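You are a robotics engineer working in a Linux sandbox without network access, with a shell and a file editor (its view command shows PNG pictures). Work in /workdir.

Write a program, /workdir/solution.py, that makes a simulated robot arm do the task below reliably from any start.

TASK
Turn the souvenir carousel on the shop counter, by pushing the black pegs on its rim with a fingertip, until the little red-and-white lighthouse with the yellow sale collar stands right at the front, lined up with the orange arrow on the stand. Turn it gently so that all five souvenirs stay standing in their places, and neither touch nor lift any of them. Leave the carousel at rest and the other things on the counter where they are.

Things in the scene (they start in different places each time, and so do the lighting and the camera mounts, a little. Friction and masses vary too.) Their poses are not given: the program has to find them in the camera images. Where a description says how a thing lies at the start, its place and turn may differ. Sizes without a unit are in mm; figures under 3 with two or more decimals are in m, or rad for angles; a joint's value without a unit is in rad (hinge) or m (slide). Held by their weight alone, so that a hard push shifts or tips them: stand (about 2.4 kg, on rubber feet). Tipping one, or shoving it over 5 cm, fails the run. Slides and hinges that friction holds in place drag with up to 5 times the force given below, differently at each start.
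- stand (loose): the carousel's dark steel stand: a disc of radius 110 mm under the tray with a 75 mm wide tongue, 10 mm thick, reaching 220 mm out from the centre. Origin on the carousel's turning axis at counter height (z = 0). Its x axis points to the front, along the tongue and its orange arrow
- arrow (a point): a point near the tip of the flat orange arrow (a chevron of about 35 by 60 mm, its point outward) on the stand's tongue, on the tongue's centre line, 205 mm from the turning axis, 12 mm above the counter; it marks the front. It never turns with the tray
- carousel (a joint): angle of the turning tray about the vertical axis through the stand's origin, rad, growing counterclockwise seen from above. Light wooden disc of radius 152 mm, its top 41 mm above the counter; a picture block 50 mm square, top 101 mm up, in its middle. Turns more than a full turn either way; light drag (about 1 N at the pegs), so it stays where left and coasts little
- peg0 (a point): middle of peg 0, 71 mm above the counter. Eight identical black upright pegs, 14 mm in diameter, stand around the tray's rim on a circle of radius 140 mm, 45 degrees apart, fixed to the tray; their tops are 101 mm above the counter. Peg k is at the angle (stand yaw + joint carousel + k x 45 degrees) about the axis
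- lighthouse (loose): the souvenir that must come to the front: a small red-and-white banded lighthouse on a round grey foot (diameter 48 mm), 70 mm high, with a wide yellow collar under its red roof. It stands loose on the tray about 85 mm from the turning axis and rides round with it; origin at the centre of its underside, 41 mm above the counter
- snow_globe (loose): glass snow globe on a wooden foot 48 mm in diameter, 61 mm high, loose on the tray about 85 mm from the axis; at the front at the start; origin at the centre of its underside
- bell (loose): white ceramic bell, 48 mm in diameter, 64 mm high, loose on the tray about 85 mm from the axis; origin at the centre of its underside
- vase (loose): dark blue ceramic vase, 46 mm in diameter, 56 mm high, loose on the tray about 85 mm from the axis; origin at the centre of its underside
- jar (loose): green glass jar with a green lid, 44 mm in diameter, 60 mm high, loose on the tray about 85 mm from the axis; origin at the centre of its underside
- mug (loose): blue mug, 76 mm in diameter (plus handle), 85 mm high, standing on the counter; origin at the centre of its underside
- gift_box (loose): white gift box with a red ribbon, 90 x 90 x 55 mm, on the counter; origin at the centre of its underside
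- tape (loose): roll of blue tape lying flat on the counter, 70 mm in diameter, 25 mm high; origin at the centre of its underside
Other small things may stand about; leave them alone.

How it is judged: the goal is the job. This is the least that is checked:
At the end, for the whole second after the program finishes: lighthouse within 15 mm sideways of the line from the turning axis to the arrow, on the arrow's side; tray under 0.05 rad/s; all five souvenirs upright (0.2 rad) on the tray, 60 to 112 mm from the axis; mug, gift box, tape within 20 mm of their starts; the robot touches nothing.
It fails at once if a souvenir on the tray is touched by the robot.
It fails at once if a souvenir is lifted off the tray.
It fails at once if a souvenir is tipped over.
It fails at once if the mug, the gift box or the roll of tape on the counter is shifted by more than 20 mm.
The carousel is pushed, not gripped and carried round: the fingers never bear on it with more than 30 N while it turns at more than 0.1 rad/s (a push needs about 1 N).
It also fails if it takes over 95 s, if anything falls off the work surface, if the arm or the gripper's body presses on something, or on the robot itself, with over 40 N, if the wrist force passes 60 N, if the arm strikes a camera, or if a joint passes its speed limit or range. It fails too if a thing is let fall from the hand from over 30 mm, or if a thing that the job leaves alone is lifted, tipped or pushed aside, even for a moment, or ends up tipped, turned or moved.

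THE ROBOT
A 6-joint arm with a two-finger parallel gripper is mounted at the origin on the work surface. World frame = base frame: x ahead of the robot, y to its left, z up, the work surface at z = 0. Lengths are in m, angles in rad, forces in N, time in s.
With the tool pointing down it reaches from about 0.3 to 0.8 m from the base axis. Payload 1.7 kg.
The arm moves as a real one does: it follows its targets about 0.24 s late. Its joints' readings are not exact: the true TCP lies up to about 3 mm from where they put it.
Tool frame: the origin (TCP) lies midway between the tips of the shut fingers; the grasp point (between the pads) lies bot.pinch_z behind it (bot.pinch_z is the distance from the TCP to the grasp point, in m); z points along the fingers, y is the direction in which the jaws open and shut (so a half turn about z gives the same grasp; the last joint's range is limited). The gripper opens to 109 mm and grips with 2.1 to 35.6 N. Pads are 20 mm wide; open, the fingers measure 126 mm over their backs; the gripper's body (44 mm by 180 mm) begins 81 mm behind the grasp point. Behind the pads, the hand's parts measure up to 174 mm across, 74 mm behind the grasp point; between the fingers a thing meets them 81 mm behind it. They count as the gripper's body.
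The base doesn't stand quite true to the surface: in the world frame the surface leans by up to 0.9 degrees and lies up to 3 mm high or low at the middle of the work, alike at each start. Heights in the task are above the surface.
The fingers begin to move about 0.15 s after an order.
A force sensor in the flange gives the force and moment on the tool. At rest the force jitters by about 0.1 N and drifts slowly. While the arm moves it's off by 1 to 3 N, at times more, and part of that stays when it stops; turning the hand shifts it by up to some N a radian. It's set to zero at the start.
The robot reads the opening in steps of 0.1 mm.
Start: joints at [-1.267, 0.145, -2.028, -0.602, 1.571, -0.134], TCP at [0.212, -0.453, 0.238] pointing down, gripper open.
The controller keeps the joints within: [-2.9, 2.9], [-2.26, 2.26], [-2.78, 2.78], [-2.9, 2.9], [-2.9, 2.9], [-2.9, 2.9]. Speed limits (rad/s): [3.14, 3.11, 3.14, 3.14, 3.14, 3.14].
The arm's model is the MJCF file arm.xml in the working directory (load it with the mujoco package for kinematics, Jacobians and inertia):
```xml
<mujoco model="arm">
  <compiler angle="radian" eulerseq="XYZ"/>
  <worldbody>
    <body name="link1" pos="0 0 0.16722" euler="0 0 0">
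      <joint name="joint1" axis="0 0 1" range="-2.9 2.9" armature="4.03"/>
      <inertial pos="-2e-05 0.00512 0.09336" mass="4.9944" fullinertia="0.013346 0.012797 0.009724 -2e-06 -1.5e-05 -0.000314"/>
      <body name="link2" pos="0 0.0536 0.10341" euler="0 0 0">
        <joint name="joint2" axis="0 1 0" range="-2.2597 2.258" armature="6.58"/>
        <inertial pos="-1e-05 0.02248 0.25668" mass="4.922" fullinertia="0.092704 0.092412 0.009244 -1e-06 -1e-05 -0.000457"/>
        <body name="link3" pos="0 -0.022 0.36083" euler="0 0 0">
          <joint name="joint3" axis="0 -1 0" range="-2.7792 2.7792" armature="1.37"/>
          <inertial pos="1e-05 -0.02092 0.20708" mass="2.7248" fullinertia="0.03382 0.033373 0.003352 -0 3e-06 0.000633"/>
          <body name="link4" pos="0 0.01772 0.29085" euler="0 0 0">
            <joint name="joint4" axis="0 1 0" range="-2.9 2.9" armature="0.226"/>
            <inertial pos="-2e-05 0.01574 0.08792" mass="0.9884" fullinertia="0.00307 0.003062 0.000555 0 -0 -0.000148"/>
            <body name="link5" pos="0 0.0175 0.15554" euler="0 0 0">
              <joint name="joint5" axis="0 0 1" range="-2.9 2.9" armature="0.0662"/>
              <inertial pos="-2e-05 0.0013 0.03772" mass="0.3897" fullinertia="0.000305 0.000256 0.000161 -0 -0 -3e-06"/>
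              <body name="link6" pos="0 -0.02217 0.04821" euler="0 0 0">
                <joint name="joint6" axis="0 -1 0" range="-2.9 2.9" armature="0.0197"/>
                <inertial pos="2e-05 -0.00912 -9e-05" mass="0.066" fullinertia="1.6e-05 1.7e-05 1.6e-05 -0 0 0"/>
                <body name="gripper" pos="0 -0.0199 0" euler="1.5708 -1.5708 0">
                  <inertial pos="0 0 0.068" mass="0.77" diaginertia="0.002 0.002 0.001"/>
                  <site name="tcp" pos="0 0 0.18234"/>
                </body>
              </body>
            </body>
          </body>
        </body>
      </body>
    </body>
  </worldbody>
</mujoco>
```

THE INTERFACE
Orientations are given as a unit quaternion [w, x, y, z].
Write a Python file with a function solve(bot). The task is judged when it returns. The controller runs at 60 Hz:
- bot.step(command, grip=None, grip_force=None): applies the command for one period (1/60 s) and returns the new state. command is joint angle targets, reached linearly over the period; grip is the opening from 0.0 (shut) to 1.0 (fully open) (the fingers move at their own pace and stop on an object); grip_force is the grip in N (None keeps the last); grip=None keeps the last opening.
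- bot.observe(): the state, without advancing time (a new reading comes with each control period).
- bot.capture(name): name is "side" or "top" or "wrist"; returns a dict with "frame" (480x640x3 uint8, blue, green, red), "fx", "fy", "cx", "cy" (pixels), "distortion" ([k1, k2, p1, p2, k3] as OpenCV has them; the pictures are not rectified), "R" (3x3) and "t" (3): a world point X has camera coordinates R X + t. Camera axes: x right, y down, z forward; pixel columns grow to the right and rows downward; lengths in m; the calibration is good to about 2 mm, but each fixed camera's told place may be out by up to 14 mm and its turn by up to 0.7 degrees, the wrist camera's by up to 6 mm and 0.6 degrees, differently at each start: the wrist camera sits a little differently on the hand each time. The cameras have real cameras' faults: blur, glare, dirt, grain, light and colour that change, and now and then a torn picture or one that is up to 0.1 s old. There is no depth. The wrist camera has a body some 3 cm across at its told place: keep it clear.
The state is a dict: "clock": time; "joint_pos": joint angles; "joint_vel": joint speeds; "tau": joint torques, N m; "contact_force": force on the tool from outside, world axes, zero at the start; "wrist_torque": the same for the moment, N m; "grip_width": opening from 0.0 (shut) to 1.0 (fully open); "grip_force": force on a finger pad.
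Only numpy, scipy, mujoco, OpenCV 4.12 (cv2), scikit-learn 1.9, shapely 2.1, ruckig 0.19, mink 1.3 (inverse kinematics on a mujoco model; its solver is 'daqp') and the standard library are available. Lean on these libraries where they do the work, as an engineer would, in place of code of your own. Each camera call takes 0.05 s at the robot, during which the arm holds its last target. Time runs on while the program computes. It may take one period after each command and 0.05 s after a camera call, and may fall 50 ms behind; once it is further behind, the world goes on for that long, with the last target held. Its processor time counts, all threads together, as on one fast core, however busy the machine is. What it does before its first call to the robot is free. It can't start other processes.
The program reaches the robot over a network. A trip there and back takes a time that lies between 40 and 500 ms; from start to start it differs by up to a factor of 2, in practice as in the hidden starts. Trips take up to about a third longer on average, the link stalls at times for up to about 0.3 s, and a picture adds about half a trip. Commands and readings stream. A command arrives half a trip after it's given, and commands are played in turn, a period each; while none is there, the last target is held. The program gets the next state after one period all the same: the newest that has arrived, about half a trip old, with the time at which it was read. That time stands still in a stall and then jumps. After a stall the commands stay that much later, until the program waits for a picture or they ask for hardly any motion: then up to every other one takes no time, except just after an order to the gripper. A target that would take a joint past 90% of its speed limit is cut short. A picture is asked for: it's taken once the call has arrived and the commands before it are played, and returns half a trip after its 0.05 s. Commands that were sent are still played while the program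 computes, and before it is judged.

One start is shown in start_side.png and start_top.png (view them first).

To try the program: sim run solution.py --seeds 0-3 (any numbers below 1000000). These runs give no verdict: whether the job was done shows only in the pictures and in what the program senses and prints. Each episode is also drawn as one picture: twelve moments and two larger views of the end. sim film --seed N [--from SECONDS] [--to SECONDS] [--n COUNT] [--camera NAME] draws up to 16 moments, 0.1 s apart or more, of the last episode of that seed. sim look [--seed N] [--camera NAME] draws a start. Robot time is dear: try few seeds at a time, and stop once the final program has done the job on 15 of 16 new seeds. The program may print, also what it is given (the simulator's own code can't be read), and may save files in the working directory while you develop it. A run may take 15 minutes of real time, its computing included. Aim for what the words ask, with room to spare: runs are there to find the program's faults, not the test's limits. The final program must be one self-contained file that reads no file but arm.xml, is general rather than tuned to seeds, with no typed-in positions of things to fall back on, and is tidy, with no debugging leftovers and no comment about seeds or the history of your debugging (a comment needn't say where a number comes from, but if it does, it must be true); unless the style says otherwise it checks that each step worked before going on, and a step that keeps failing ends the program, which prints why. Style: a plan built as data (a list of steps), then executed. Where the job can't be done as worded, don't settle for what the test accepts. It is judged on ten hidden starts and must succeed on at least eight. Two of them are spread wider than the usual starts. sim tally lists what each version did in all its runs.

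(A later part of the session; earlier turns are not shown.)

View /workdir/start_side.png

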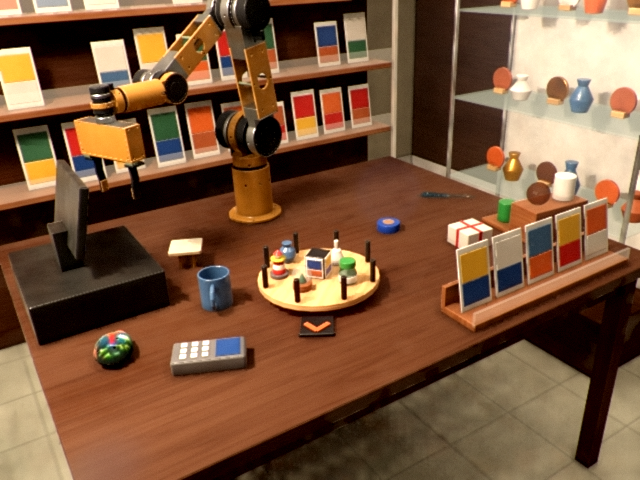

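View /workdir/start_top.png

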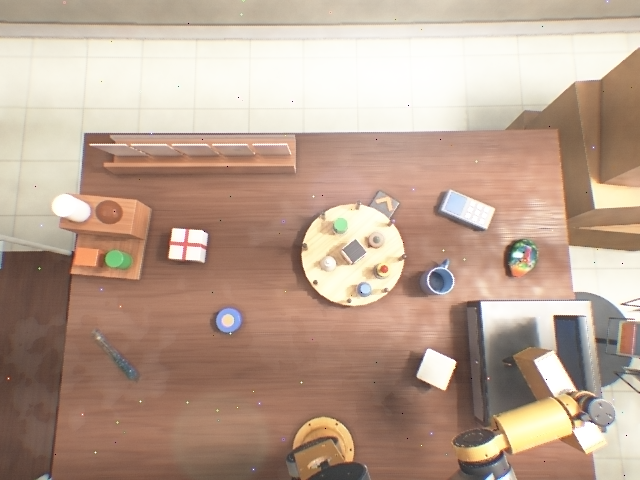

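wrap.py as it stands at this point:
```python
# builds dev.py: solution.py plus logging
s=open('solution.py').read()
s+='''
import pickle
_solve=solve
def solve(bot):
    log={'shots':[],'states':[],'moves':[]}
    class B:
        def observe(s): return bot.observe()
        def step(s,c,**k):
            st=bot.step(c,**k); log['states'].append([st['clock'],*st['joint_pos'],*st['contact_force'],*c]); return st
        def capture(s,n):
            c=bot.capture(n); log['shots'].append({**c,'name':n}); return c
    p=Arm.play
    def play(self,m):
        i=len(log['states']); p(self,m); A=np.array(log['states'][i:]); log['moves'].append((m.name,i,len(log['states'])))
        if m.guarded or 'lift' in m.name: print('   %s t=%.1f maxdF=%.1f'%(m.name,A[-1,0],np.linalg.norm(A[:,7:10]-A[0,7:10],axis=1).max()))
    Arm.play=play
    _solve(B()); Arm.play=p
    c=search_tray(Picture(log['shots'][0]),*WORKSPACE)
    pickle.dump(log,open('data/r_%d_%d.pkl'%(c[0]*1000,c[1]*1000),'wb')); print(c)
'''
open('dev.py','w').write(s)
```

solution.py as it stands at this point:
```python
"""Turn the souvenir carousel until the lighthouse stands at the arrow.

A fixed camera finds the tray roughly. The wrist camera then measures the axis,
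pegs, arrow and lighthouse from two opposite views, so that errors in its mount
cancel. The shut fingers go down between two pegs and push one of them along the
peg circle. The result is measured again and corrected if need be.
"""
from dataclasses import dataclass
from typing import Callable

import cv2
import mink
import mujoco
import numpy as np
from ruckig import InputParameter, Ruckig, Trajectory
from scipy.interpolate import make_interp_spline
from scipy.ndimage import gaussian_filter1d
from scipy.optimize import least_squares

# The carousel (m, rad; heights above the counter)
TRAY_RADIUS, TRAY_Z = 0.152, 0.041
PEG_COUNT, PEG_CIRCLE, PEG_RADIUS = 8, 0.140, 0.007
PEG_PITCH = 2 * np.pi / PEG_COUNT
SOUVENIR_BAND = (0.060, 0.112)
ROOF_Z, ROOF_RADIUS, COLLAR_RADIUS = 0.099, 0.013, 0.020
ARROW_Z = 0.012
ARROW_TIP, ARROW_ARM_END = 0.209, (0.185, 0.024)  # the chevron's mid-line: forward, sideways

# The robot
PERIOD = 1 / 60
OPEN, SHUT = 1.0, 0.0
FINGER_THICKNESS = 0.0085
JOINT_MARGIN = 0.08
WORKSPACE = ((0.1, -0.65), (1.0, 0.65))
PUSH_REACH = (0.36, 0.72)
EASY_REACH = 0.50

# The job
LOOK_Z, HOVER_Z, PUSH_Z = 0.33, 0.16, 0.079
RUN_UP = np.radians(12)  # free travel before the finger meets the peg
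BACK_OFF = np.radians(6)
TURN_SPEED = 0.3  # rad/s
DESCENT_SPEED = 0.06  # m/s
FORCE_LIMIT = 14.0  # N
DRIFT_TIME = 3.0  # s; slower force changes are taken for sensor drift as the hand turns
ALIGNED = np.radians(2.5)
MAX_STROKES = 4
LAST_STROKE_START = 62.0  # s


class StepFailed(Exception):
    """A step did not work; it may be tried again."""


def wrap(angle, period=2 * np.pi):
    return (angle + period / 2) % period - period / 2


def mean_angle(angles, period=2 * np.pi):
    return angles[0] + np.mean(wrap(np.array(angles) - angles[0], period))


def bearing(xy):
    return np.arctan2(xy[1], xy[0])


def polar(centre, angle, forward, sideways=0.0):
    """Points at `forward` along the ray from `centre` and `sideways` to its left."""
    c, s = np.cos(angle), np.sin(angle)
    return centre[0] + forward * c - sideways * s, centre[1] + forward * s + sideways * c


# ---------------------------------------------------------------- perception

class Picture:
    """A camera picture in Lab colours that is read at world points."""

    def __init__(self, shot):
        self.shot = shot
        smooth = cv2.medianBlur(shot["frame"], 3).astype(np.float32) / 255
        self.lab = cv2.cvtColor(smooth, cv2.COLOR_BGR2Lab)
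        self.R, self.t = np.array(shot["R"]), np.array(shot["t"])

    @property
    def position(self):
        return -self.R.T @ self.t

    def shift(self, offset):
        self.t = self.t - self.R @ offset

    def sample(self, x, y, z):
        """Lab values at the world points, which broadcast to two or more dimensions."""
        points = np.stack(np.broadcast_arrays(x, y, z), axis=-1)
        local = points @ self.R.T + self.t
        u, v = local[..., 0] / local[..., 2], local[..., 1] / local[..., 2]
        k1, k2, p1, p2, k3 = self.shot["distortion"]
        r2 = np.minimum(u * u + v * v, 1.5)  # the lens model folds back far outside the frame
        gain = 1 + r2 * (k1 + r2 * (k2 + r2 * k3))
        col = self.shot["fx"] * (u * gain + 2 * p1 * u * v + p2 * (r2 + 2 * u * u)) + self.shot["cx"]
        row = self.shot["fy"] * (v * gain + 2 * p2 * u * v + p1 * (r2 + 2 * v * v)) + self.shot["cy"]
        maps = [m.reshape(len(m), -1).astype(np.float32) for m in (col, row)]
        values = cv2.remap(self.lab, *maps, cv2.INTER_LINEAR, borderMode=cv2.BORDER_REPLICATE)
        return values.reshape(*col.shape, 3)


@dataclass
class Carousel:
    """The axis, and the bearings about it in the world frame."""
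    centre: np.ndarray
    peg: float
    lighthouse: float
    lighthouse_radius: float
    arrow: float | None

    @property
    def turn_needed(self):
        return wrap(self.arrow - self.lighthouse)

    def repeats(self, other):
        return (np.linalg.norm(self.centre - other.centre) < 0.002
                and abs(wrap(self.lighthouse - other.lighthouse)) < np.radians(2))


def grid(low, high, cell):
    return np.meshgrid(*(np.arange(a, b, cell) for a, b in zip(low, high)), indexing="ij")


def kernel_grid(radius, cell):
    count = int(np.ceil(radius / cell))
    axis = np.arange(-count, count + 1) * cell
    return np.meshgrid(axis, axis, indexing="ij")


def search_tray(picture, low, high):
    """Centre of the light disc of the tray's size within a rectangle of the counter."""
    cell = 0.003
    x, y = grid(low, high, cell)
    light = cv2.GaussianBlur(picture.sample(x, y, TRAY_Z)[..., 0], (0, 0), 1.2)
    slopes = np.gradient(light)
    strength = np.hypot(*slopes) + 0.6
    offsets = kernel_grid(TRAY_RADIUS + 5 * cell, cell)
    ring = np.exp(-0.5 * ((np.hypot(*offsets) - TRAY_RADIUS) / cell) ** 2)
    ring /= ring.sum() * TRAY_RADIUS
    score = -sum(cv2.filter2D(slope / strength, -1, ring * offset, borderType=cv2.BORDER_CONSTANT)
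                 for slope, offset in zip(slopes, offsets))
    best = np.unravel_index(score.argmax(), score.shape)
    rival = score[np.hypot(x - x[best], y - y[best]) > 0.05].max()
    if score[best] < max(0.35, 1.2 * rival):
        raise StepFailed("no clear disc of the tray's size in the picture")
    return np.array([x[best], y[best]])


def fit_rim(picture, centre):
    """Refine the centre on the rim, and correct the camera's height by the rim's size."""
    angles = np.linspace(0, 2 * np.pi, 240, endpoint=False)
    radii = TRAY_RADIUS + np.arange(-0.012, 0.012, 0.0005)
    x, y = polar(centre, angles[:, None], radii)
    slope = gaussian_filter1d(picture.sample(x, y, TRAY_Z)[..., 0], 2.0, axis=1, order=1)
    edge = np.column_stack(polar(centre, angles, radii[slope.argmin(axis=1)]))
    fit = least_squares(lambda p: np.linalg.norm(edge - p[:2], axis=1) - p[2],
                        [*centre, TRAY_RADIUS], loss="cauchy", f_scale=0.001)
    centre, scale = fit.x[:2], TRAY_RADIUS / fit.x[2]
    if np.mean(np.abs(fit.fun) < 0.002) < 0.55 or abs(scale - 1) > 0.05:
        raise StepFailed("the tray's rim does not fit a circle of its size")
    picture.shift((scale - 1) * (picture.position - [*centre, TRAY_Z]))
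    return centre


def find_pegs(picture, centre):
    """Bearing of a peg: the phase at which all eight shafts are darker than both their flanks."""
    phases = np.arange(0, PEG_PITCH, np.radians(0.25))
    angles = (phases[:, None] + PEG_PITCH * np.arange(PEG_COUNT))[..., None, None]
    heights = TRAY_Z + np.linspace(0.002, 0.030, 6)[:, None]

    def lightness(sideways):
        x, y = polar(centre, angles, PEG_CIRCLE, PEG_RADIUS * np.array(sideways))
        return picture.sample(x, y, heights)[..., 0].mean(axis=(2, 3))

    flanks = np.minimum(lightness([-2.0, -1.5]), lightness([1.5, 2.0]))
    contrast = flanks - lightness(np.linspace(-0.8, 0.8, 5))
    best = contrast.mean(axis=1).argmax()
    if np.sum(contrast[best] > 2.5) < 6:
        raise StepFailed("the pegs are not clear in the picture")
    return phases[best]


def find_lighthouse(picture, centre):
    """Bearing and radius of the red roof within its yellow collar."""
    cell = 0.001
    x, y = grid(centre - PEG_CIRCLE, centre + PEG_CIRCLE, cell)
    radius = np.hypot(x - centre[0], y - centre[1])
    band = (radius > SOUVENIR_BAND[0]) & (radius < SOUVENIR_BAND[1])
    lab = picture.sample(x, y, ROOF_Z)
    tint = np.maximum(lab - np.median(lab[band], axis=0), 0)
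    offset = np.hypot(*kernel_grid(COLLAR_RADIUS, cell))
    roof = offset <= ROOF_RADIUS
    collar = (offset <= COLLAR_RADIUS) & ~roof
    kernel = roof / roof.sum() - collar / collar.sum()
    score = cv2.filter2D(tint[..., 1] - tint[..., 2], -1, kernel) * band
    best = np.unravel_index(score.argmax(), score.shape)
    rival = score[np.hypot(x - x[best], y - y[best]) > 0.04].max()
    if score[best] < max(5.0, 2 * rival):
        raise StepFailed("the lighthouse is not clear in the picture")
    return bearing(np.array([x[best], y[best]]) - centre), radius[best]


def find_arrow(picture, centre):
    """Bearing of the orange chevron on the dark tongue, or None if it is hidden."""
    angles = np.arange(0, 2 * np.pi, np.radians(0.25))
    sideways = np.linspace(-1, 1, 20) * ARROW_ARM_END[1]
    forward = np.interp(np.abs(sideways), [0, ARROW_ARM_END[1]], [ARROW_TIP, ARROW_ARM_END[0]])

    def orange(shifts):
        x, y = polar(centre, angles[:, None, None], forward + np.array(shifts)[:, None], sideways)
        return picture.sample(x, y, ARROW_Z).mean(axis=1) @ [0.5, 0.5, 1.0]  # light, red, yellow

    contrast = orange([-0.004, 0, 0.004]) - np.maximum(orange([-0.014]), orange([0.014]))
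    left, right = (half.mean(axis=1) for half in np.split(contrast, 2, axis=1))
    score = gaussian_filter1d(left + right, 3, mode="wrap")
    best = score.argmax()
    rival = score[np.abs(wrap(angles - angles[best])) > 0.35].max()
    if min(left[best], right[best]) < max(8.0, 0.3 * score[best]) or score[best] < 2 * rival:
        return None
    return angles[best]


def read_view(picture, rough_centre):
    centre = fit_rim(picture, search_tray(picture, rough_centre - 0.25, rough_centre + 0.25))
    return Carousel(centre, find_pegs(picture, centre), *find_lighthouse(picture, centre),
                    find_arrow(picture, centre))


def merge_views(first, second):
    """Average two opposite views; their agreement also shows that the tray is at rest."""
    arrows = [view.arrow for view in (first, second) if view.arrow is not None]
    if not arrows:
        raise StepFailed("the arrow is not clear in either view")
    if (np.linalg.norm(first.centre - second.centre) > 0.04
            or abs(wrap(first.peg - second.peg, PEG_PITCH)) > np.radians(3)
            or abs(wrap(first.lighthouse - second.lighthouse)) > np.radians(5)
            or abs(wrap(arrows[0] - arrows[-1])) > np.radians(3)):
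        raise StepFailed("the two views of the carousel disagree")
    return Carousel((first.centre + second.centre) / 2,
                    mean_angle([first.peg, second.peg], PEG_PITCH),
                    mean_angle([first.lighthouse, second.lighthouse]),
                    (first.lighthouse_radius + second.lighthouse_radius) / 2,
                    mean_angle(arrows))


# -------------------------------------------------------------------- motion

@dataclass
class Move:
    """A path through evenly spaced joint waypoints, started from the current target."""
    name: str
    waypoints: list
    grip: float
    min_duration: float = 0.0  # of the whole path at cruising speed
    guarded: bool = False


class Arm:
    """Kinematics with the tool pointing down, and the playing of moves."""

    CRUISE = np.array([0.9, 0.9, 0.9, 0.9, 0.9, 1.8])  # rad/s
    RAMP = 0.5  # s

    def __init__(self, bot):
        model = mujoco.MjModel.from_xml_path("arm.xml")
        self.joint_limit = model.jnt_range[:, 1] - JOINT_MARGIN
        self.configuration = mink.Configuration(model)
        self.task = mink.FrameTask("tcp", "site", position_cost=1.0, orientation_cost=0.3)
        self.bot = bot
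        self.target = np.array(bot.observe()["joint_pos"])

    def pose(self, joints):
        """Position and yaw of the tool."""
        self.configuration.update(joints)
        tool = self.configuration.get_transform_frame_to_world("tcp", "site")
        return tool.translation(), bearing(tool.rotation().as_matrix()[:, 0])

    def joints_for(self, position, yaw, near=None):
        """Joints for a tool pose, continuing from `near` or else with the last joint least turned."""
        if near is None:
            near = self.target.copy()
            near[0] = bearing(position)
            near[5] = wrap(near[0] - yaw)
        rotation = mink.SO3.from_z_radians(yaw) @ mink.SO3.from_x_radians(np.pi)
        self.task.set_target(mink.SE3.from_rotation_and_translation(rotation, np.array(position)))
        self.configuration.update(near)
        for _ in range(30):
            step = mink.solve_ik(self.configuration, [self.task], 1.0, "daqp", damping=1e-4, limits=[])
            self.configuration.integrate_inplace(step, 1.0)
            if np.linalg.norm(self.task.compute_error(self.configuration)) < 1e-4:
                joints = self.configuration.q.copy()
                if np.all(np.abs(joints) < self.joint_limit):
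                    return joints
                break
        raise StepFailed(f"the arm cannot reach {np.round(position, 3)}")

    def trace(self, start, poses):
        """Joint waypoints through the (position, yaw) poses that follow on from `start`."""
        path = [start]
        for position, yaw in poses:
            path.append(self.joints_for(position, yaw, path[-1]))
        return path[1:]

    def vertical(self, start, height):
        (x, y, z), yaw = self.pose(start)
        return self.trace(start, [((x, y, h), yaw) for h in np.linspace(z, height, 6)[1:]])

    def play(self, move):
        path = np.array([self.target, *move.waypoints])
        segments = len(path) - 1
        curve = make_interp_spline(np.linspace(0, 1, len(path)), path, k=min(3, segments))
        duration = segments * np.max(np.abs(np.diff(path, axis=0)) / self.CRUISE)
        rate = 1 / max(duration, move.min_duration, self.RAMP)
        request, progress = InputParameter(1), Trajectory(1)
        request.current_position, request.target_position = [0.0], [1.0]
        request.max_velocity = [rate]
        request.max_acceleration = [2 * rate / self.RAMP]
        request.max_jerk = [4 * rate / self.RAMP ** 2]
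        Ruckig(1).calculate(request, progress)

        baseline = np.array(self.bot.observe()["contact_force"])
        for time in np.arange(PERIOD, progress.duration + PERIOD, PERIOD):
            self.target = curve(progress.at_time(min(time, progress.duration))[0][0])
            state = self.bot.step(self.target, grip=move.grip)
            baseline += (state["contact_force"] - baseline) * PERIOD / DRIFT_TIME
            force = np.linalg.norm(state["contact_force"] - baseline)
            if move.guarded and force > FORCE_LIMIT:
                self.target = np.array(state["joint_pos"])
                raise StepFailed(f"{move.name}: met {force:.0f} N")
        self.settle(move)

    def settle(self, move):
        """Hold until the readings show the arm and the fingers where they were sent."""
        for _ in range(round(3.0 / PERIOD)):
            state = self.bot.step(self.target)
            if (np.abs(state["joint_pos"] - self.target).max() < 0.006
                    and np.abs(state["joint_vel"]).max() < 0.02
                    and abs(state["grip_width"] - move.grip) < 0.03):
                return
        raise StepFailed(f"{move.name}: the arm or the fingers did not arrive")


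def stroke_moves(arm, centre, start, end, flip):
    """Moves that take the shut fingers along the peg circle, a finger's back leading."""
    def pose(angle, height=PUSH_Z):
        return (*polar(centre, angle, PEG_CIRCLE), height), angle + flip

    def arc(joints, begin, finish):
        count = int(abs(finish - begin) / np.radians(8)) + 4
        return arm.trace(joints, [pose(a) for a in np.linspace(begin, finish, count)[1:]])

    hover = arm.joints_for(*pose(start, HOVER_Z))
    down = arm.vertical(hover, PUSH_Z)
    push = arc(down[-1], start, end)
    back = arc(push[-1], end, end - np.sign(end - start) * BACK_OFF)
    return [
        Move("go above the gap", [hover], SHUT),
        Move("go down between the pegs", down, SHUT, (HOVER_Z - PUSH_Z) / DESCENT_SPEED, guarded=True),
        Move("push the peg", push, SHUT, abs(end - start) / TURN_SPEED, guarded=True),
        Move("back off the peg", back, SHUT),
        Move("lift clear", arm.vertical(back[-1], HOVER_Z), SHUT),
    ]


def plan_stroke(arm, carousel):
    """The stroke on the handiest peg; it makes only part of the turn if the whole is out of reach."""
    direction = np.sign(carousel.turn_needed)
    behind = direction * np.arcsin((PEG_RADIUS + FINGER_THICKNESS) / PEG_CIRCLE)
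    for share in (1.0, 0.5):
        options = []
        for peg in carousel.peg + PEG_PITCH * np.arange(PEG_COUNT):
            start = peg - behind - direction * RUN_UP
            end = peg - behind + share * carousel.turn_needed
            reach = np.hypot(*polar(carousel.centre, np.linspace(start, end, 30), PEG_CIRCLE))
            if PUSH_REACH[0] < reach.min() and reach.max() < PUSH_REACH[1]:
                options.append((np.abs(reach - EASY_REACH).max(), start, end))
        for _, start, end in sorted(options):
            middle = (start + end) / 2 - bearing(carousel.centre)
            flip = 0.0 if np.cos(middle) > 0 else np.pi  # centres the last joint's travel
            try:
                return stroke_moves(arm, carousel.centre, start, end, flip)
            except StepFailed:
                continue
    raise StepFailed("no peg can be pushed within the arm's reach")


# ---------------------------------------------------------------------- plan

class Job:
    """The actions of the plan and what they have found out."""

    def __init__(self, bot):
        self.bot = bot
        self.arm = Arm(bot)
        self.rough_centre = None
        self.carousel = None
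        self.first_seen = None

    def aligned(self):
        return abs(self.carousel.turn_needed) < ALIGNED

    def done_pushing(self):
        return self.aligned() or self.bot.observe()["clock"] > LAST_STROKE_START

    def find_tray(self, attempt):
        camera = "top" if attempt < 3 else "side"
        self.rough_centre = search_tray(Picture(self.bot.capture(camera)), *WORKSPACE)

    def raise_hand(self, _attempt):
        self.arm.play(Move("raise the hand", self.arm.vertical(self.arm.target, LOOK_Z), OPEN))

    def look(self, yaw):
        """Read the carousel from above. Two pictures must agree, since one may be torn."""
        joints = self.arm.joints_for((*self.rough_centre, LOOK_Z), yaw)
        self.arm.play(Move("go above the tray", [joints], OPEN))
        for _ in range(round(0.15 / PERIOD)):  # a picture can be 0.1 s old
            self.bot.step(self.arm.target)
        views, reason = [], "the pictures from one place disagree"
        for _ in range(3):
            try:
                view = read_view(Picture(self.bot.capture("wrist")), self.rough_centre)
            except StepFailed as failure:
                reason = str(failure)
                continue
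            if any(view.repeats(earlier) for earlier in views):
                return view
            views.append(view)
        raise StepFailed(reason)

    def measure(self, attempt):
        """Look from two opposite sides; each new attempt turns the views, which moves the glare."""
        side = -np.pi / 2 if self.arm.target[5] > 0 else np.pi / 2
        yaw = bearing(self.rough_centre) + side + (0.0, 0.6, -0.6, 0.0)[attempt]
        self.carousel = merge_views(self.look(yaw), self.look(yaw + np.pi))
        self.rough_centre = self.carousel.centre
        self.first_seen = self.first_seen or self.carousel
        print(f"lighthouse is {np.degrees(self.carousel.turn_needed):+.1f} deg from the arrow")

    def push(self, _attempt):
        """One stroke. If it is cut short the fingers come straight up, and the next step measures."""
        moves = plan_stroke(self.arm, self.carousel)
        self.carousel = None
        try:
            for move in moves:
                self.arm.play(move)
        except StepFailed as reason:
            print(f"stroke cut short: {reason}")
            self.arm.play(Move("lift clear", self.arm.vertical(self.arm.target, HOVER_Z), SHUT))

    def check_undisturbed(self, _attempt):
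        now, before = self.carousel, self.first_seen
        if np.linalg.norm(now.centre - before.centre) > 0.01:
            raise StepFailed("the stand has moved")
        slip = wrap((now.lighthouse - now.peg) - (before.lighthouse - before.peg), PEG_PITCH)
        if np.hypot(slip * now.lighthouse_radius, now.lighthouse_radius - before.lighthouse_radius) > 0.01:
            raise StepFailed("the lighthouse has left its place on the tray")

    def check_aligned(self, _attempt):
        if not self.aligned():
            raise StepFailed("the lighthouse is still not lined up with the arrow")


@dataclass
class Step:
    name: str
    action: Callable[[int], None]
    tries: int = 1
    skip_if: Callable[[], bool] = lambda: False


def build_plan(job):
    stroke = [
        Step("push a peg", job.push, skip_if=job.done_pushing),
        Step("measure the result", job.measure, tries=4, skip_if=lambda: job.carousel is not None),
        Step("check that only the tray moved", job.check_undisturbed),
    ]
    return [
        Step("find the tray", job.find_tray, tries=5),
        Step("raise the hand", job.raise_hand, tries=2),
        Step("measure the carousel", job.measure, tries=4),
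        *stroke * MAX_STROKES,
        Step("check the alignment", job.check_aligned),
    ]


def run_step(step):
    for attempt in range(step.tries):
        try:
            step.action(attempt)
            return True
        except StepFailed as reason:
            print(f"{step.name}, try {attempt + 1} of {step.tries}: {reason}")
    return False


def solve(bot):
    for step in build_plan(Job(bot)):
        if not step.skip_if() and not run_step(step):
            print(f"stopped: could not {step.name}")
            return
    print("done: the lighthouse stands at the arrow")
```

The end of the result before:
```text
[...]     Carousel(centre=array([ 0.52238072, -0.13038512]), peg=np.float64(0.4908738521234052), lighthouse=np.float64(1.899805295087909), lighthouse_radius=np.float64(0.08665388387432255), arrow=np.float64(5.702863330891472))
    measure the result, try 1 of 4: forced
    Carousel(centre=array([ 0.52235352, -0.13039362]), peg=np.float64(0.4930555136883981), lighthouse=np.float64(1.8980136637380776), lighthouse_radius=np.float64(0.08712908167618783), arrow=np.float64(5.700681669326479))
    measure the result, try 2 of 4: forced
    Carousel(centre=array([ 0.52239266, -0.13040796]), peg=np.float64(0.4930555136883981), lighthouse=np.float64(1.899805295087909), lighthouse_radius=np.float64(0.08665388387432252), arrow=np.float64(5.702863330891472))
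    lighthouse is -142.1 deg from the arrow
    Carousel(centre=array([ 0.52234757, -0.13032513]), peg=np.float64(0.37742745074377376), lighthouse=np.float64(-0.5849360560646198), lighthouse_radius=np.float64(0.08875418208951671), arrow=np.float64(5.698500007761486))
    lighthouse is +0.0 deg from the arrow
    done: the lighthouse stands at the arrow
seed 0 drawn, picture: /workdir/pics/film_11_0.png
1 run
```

```bash
cd /workdir; sim run solution.py --seeds 100-107
```

```text
seed 100: ran (31.39 s, 0.05 s of it while the program computed)
  peaks (forces smoothed over 0.04 s; joint_speed as a share of its limit): {'wrist_N': 4.43, 'joint_speed': 0.57}
  printed:
    lighthouse is -53.7 deg from the arrow
    lighthouse is +0.5 deg from the arrow
    done: the lighthouse stands at the arrow
seed 101: ran (33.39 s, 0.05 s of it while the program computed)
  peaks (forces smoothed over 0.04 s; joint_speed as a share of its limit): {'wrist_N': 3.12, 'joint_speed': 0.57}
  printed:
    lighthouse is -130.4 deg from the arrow
    lighthouse is +0.2 deg from the arrow
    done: the lighthouse stands at the arrow
seed 102: ran (35.84 s, 0.05 s of it while the program computed)
  peaks (forces smoothed over 0.04 s; joint_speed as a share of its limit): {'wrist_N': 6.29, 'joint_speed': 0.57}
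  printed:
    lighthouse is -131.9 deg from the arrow
    stroke cut short: push the peg: the arm or the fingers did not arrive
    lighthouse is -0.6 deg from the arrow
    done: the lighthouse stands at the arrow
seed 103: ran (35.2 s, 0.05 s of it while the program computed)
  peaks (forces smoothed over 0.04 s; joint_speed as a share of its limit): {'wrist_N': 1.91, 'joint_speed': 0.57}
  printed:
    lighthouse is -149.9 deg from the arrow
    lighthouse is +2.4 deg from the arrow
    done: the lighthouse stands at the arrow
seed 104: ran (30.85 s)
  peaks (forces smoothed over 0.04 s; joint_speed as a share of its limit): {'wrist_N': 5.04, 'joint_speed': 0.57}
  printed:
    lighthouse is -69.3 deg from the arrow
    lighthouse is +0.2 deg from the arrow
    done: the lighthouse stands at the arrow
seed 105: ran (36.61 s)
  peaks (forces smoothed over 0.04 s; joint_speed as a share of its limit): {'wrist_N': 6.26, 'joint_speed': 0.57}
  printed:
    lighthouse is -152.8 deg from the arrow
    lighthouse is +1.3 deg from the arrow
    done: the lighthouse stands at the arrow
seed 106: ran (31.02 s)
  peaks (forces smoothed over 0.04 s; joint_speed as a share of its limit): {'wrist_N': 4.31, 'joint_speed': 0.57}
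  printed:
    lighthouse is -76.3 deg from the arrow
    lighthouse is +1.0 deg from the arrow
    done: the lighthouse stands at the arrow
seed 107: ran (33.67 s)
  peaks (forces smoothed over 0.04 s; joint_speed as a share of its limit): {'wrist_N': 2.9, 'joint_speed': 0.57}
  printed:
    lighthouse is +116.3 deg from the arrow
    lighthouse is +0.7 deg from the arrow
    done: the lighthouse stands at the arrow
seed 100 drawn, picture: /workdir/pics/film_19_100.png
seed 101 drawn, picture: /workdir/pics/film_19_101.png
seed 102 drawn, picture: /workdir/pics/film_19_102.png
seed 103 drawn, picture: /workdir/pics/film_19_103.png
seed 104 drawn, picture: /workdir/pics/film_19_104.png
seed 105 drawn, picture: /workdir/pics/film_19_105.png
seed 106 drawn, picture: /workdir/pics/film_19_106.png
seed 107 drawn, picture: /workdir/pics/film_19_107.png
8 run
```

```bash
cd /workdir; python wrap.py; python - <<'E'
s=open('dev.py').read()
s=s.replace('''        raise StepFailed(f"{move.name}: the arm''','''        print(state["joint_pos"]-self.target,state["joint_vel"],state["grip_width"],state["contact_force"])
        raise StepFailed(f"{move.name}: the arm''')
open('dev.py','w').write(s)
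import pickle,glob,numpy as np
np.set_printoptions(precision=4,suppress=True)
for f in glob.glob('data/r_*'):
    L=pickle.load(open(f,'rb')); A=np.array(L['states'])
    for n,i,j in L['moves']:
        if 'push' in n or 'down' in n: print(n,A[j-1,1:7]-A[j-1,10:16])
E
sim run dev.py --seeds 102
```

```text
go down between the pegs [ 0.     -0.0018  0.0003  0.0018  0.      0.    ]
push the peg [ 0.0004 -0.0009 -0.0016 -0.0018  0.0001  0.002 ]
go down between the pegs [ 0.     -0.0019  0.0003  0.0021  0.      0.    ]
push the peg [-0.      0.0004  0.0013  0.0005  0.      0.0021]
go down between the pegs [-0.     -0.002   0.0003  0.0019  0.      0.    ]
push the peg [ 0.0023 -0.0025 -0.0039 -0.0041 -0.0017 -0.0017]
go down between the pegs [ 0.     -0.0025  0.0003  0.0022  0.      0.    ]
push the peg [ 0.0005 -0.0004 -0.0009 -0.0005 -0.0001 -0.0021]
seed 102: ran (35.74 s)
  peaks (forces smoothed over 0.04 s; joint_speed as a share of its limit): {'wrist_N': 6.29, 'joint_speed': 0.57}
  printed:
    lighthouse is -131.9 deg from the arrow
       go down between the pegs t=14.4 maxdF=1.4
    [-0.00486147 -0.00697522 -0.01087514 -0.00611628 -0.0019762   0.00065568] [-0.00128872 -0.00162606 -0.00015298  0.00054277  0.0014145   0.0015496 ] 0.004449347306490163 [-5.42623851 -1.77509307  0.54916873]
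    stroke cut short: push the peg: the arm or the fingers did not arrive
       lift clear t=27.9 maxdF=6.3
    lighthouse is -0.6 deg from the arrow
    done: the lighthouse stands at the arrow
    [0.532 0.103]
seed 102 drawn, picture: /workdir/pics/film_20_102.png
1 run
```

```bash
cd /workdir; python - <<'E'
s=open('solution.py').read()
s=s.replace('''were sent."""
''','''were sent."""
        tolerance = 0.03 if move.guarded else 0.008  # rad; the arm gives a little under load
''').replace(".max() < 0.006",".max() < tolerance")
open('solution.py','w').write(s)
E
sim run solution.py --seeds 200-207 | grep -v drawn
```

```text
seed 200: ran (29.47 s, 0.05 s of it while the program computed)
  peaks (forces smoothed over 0.04 s; joint_speed as a share of its limit): {'wrist_N': 3.59, 'joint_speed': 0.57}
  printed:
    lighthouse is -55.4 deg from the arrow
    lighthouse is +0.3 deg from the arrow
    done: the lighthouse stands at the arrow
seed 201: ran (30.84 s)
  peaks (forces smoothed over 0.04 s; joint_speed as a share of its limit): {'wrist_N': 1.79, 'joint_speed': 0.57}
  printed:
    lighthouse is +58.0 deg from the arrow
    lighthouse is +0.6 deg from the arrow
    done: the lighthouse stands at the arrow
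seed 202: ran (34.17 s, 0.05 s of it while the program computed)
  peaks (forces smoothed over 0.04 s; joint_speed as a share of its limit): {'wrist_N': 5.23, 'joint_speed': 0.57}
  printed:
    lighthouse is +146.4 deg from the arrow
    lighthouse is +2.3 deg from the arrow
    done: the lighthouse stands at the arrow
seed 203: ran (35.11 s, 0.05 s of it while the program computed)
  peaks (forces smoothed over 0.04 s; joint_speed as a share of its limit): {'wrist_N': 2.59, 'joint_speed': 0.57}
  printed:
    lighthouse is -137.5 deg from the arrow
    lighthouse is -0.0 deg from the arrow
    done: the lighthouse stands at the arrow
seed 204: ran (28.82 s)
  peaks (forces smoothed over 0.04 s; joint_speed as a share of its limit): {'wrist_N': 2.47, 'joint_speed': 0.57}
  printed:
    lighthouse is +61.1 deg from the arrow
    lighthouse is +1.3 deg from the arrow
    done: the lighthouse stands at the arrow
seed 205: ran (34.63 s)
  peaks (forces smoothed over 0.04 s; joint_speed as a share of its limit): {'wrist_N': 4.6, 'joint_speed': 0.57}
  printed:
    lighthouse is +145.5 deg from the arrow
    lighthouse is +1.6 deg from the arrow
    done: the lighthouse stands at the arrow
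seed 206: ran (28.63 s, 0.05 s of it while the program computed)
  peaks (forces smoothed over 0.04 s; joint_speed as a share of its limit): {'wrist_N': 1.48, 'joint_speed': 0.57}
  printed:
    lighthouse is +61.9 deg from the arrow
    lighthouse is +0.6 deg from the arrow
    done: the lighthouse stands at the arrow
seed 207: ran (34.15 s, 0.05 s of it while the program computed)
  peaks (forces smoothed over 0.04 s; joint_speed as a share of its limit): {'wrist_N': 7.19, 'joint_speed': 0.57}
  printed:
    lighthouse is +133.1 deg from the arrow
    lighthouse is +1.3 deg from the arrow
    done: the lighthouse stands at the arrow
8 run
```

```bash
cd /workdir; sim run solution.py --seeds 208-215 | grep -v drawn; python - <<'E'
import cv2,glob,numpy as np
I=[cv2.imread(glob.glob(f'pics/film_*_{s}.png')[0]) for s in range(200,216)]
W=[cv2.resize(i[675:,:600],(480,360)) for i in I]
cv2.imwrite('a.png',np.vstack([np.hstack(W[k:k+4]) for k in range(0,16,4)]))
W=[cv2.resize(np.hstack([i[80:200,:300],i[530:650,900:]]),(960,192)) for i in I]
cv2.imwrite('b.png',np.vstack([np.hstack(W[k:k+2]) for k in range(0,16,2)]))
E
sim tally
```

View /workdir/a.png

View /workdir/b.png

```text
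seed 208: ran (30.47 s, 0.05 s of it while the program computed)
  peaks (forces smoothed over 0.04 s; joint_speed as a share of its limit): {'wrist_N': 3.91, 'joint_speed': 0.57}
  printed:
    lighthouse is -85.6 deg from the arrow
    lighthouse is +0.6 deg from the arrow
    done: the lighthouse stands at the arrow
seed 209: ran (30.51 s, 0.05 s of it while the program computed)
  peaks (forces smoothed over 0.04 s; joint_speed as a share of its limit): {'wrist_N': 6.9, 'joint_speed': 0.57}
  printed:
    lighthouse is -63.5 deg from the arrow
    lighthouse is -0.2 deg from the arrow
    done: the lighthouse stands at the arrow
seed 210: ran (33.37 s)
  peaks (forces smoothed over 0.04 s; joint_speed as a share of its limit): {'wrist_N': 1.81, 'joint_speed': 0.57}
  printed:
    lighthouse is +142.7 deg from the arrow
    lighthouse is +0.5 deg from the arrow
    done: the lighthouse stands at the arrow
seed 211: ran (32.87 s, 0.05 s of it while the program computed)
  peaks (forces smoothed over 0.04 s; joint_speed as a share of its limit): {'wrist_N': 4.21, 'joint_speed': 0.57}
  printed:
    lighthouse is -122.6 deg from the arrow
    lighthouse is +1.1 deg from the arrow
    done: the lighthouse stands at the arrow
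seed 212: ran (30.49 s, 0.1 s of it while the program computed)
  peaks (forces smoothed over 0.04 s; joint_speed as a share of its limit): {'wrist_N': 4.44, 'joint_speed': 0.57}
  printed:
    lighthouse is +96.2 deg from the arrow
    lighthouse is +1.1 deg from the arrow
    done: the lighthouse stands at the arrow
seed 213: ran (28.82 s)
  peaks (forces smoothed over 0.04 s; joint_speed as a share of its limit): {'wrist_N': 3.1, 'joint_speed': 0.57}
  printed:
    lighthouse is +66.8 deg from the arrow
    lighthouse is +0.5 deg from the arrow
    done: the lighthouse stands at the arrow
seed 214: ran (32.23 s)
  peaks (forces smoothed over 0.04 s; joint_speed as a share of its limit): {'wrist_N': 1.98, 'joint_speed': 0.57}
  printed:
    lighthouse is -100.4 deg from the arrow
    lighthouse is +0.8 deg from the arrow
    done: the lighthouse stands at the arrow
seed 215: ran (32.44 s)
  peaks (forces smoothed over 0.04 s; joint_speed as a share of its limit): {'wrist_N': 5.94, 'joint_speed': 0.57}
  printed:
    lighthouse is +148.0 deg from the arrow
    lighthouse is +0.6 deg from the arrow
    done: the lighthouse stands at the arrow
8 run
version 1, probe.py: 1 runs, on seeds 0; peak wrist force 0 N, highest fall 0 mm, largest shift of a thing to be left alone 0 mm
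version 2, collect.py: 6 runs, on seeds 9-14; peak wrist force 2 N, highest fall 0 mm, largest shift of a thing to be left alone 0 mm
version 3, dev.py: 3 runs, on seeds 0-2; peak wrist force 6 N, highest fall 0 mm, largest shift of a thing to be left alone 0 mm
version 4, fault.py: 1 runs, on seeds 0; peak wrist force 7 N, highest fall 0 mm, largest shift of a thing to be left alone 0 mm
version 5, solution.py: 8 runs, on seeds 100-107; peak wrist force 6 N, highest fall 0 mm, largest shift of a thing to be left alone 0 mm
version 6, dev.py: 1 runs, on seeds 102; peak wrist force 6 N, highest fall 0 mm, largest shift of a thing to be left alone 0 mm
version 7, solution.py as it stands: 16 runs, on seeds 200-215; peak wrist force 7 N, highest fall 0 mm, largest shift of a thing to be left alone 0 mm
```

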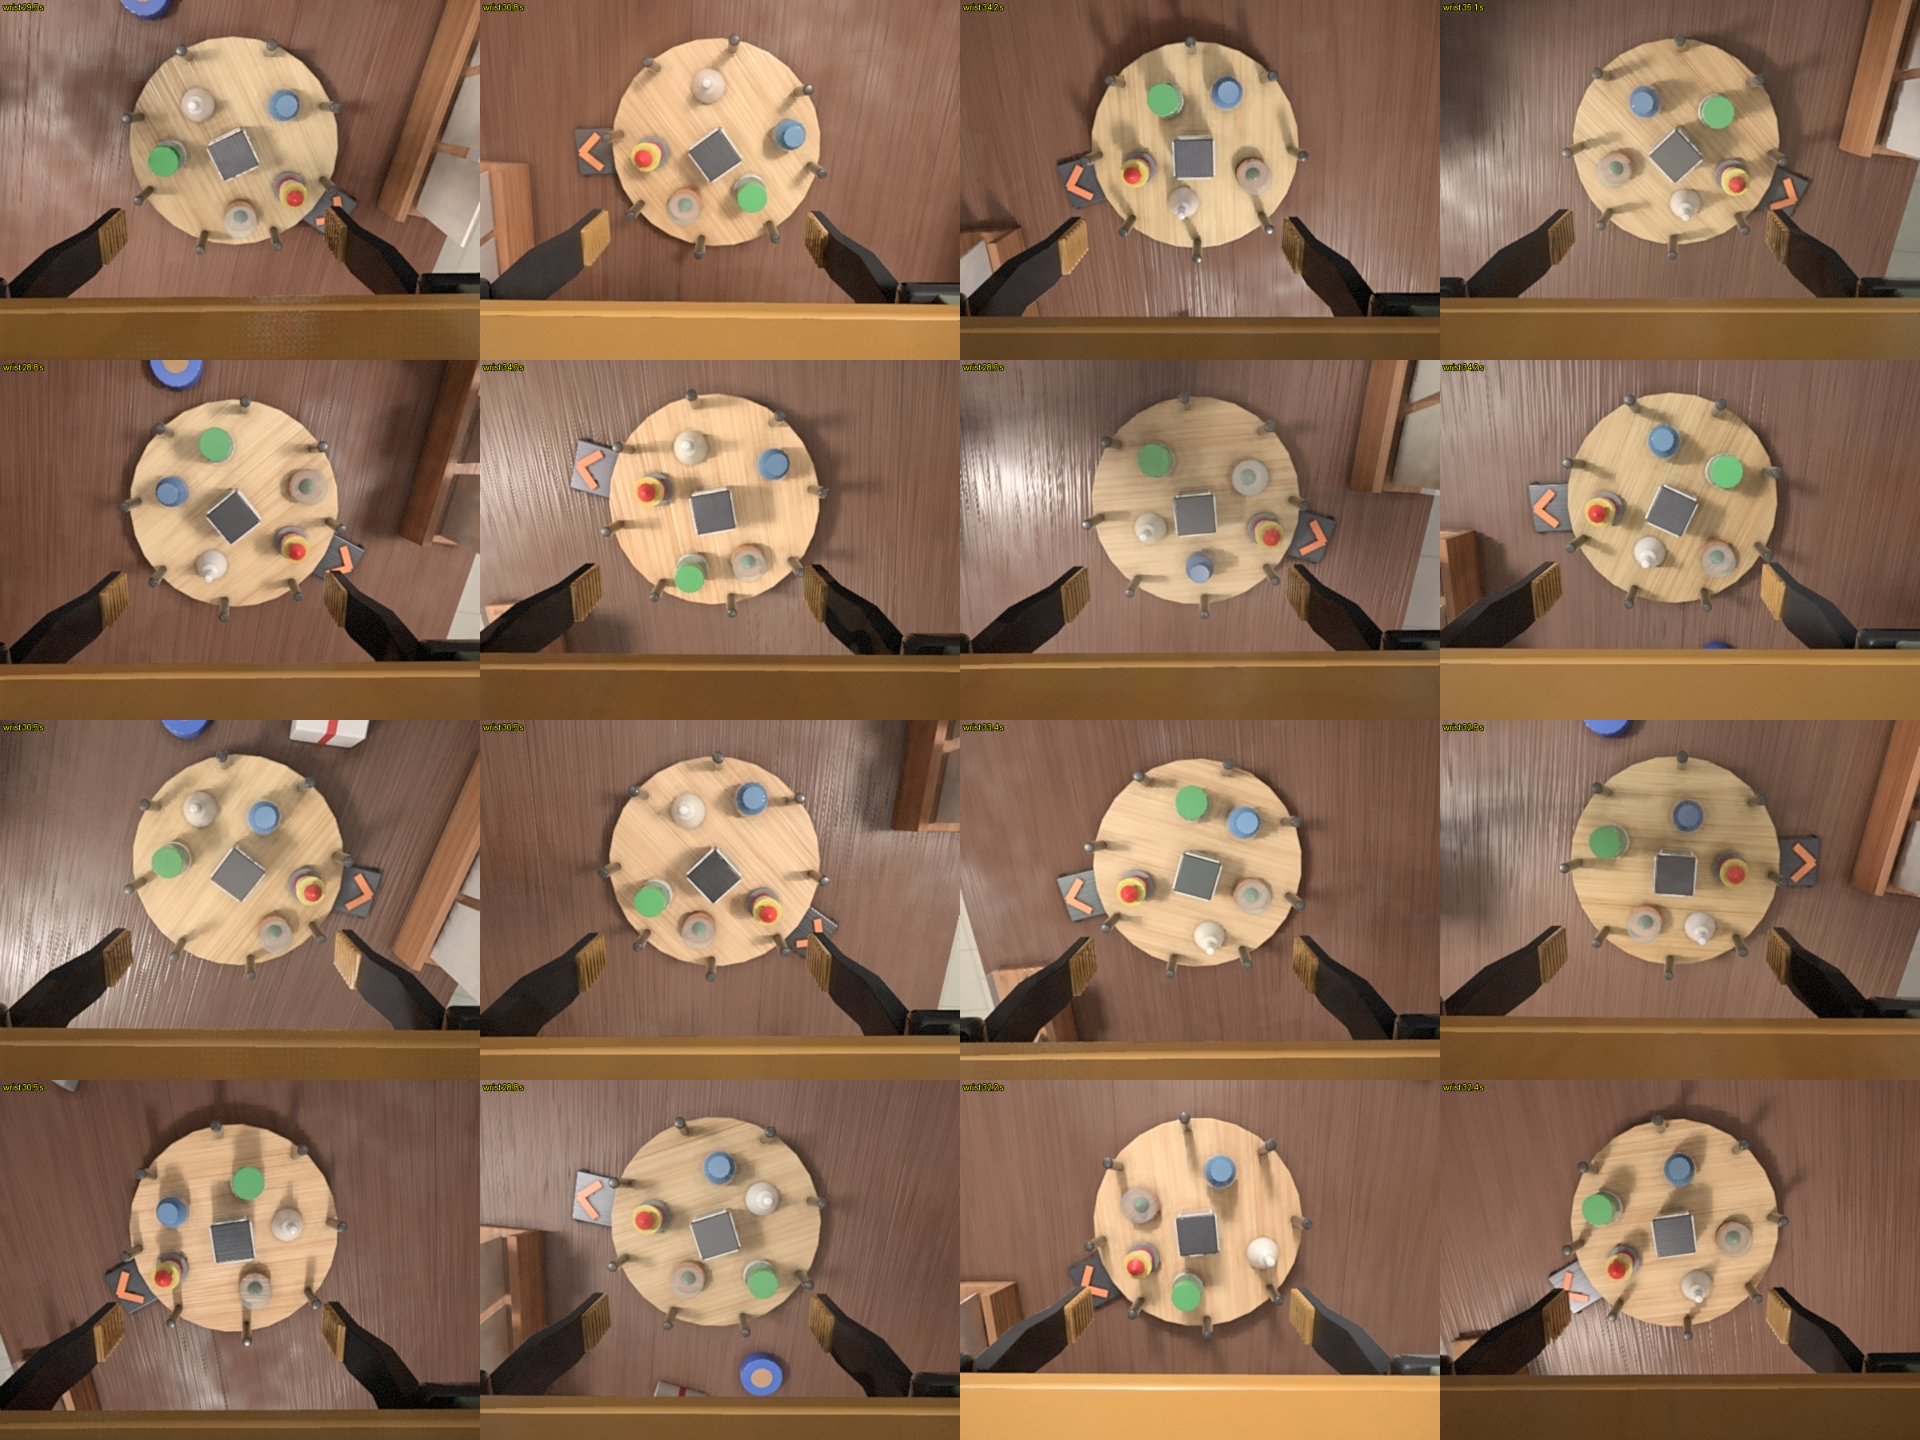

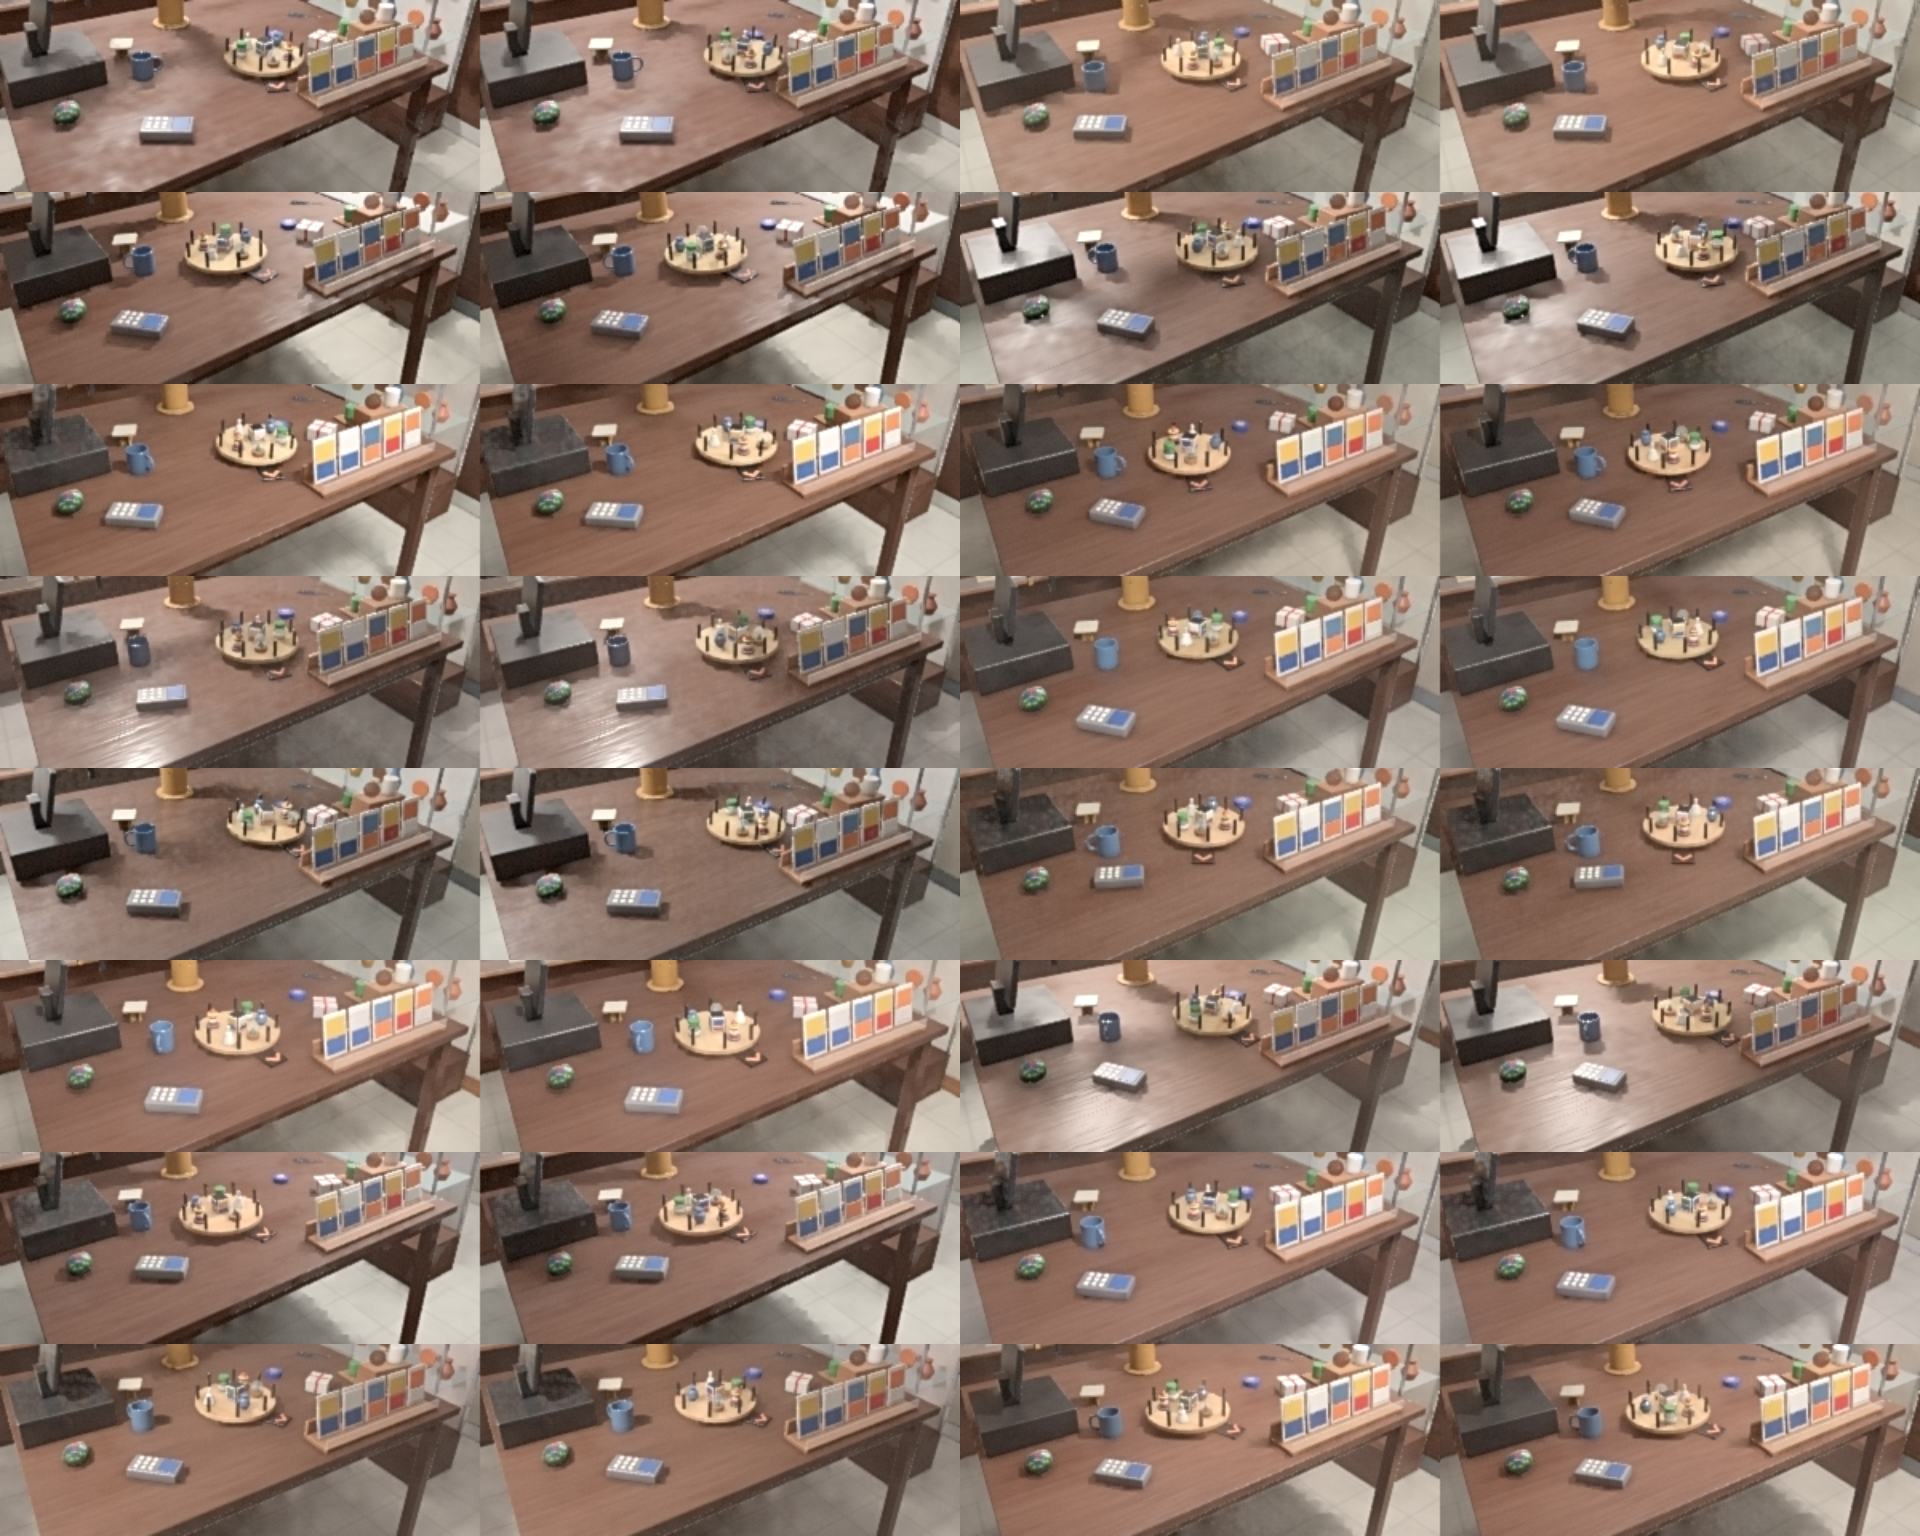

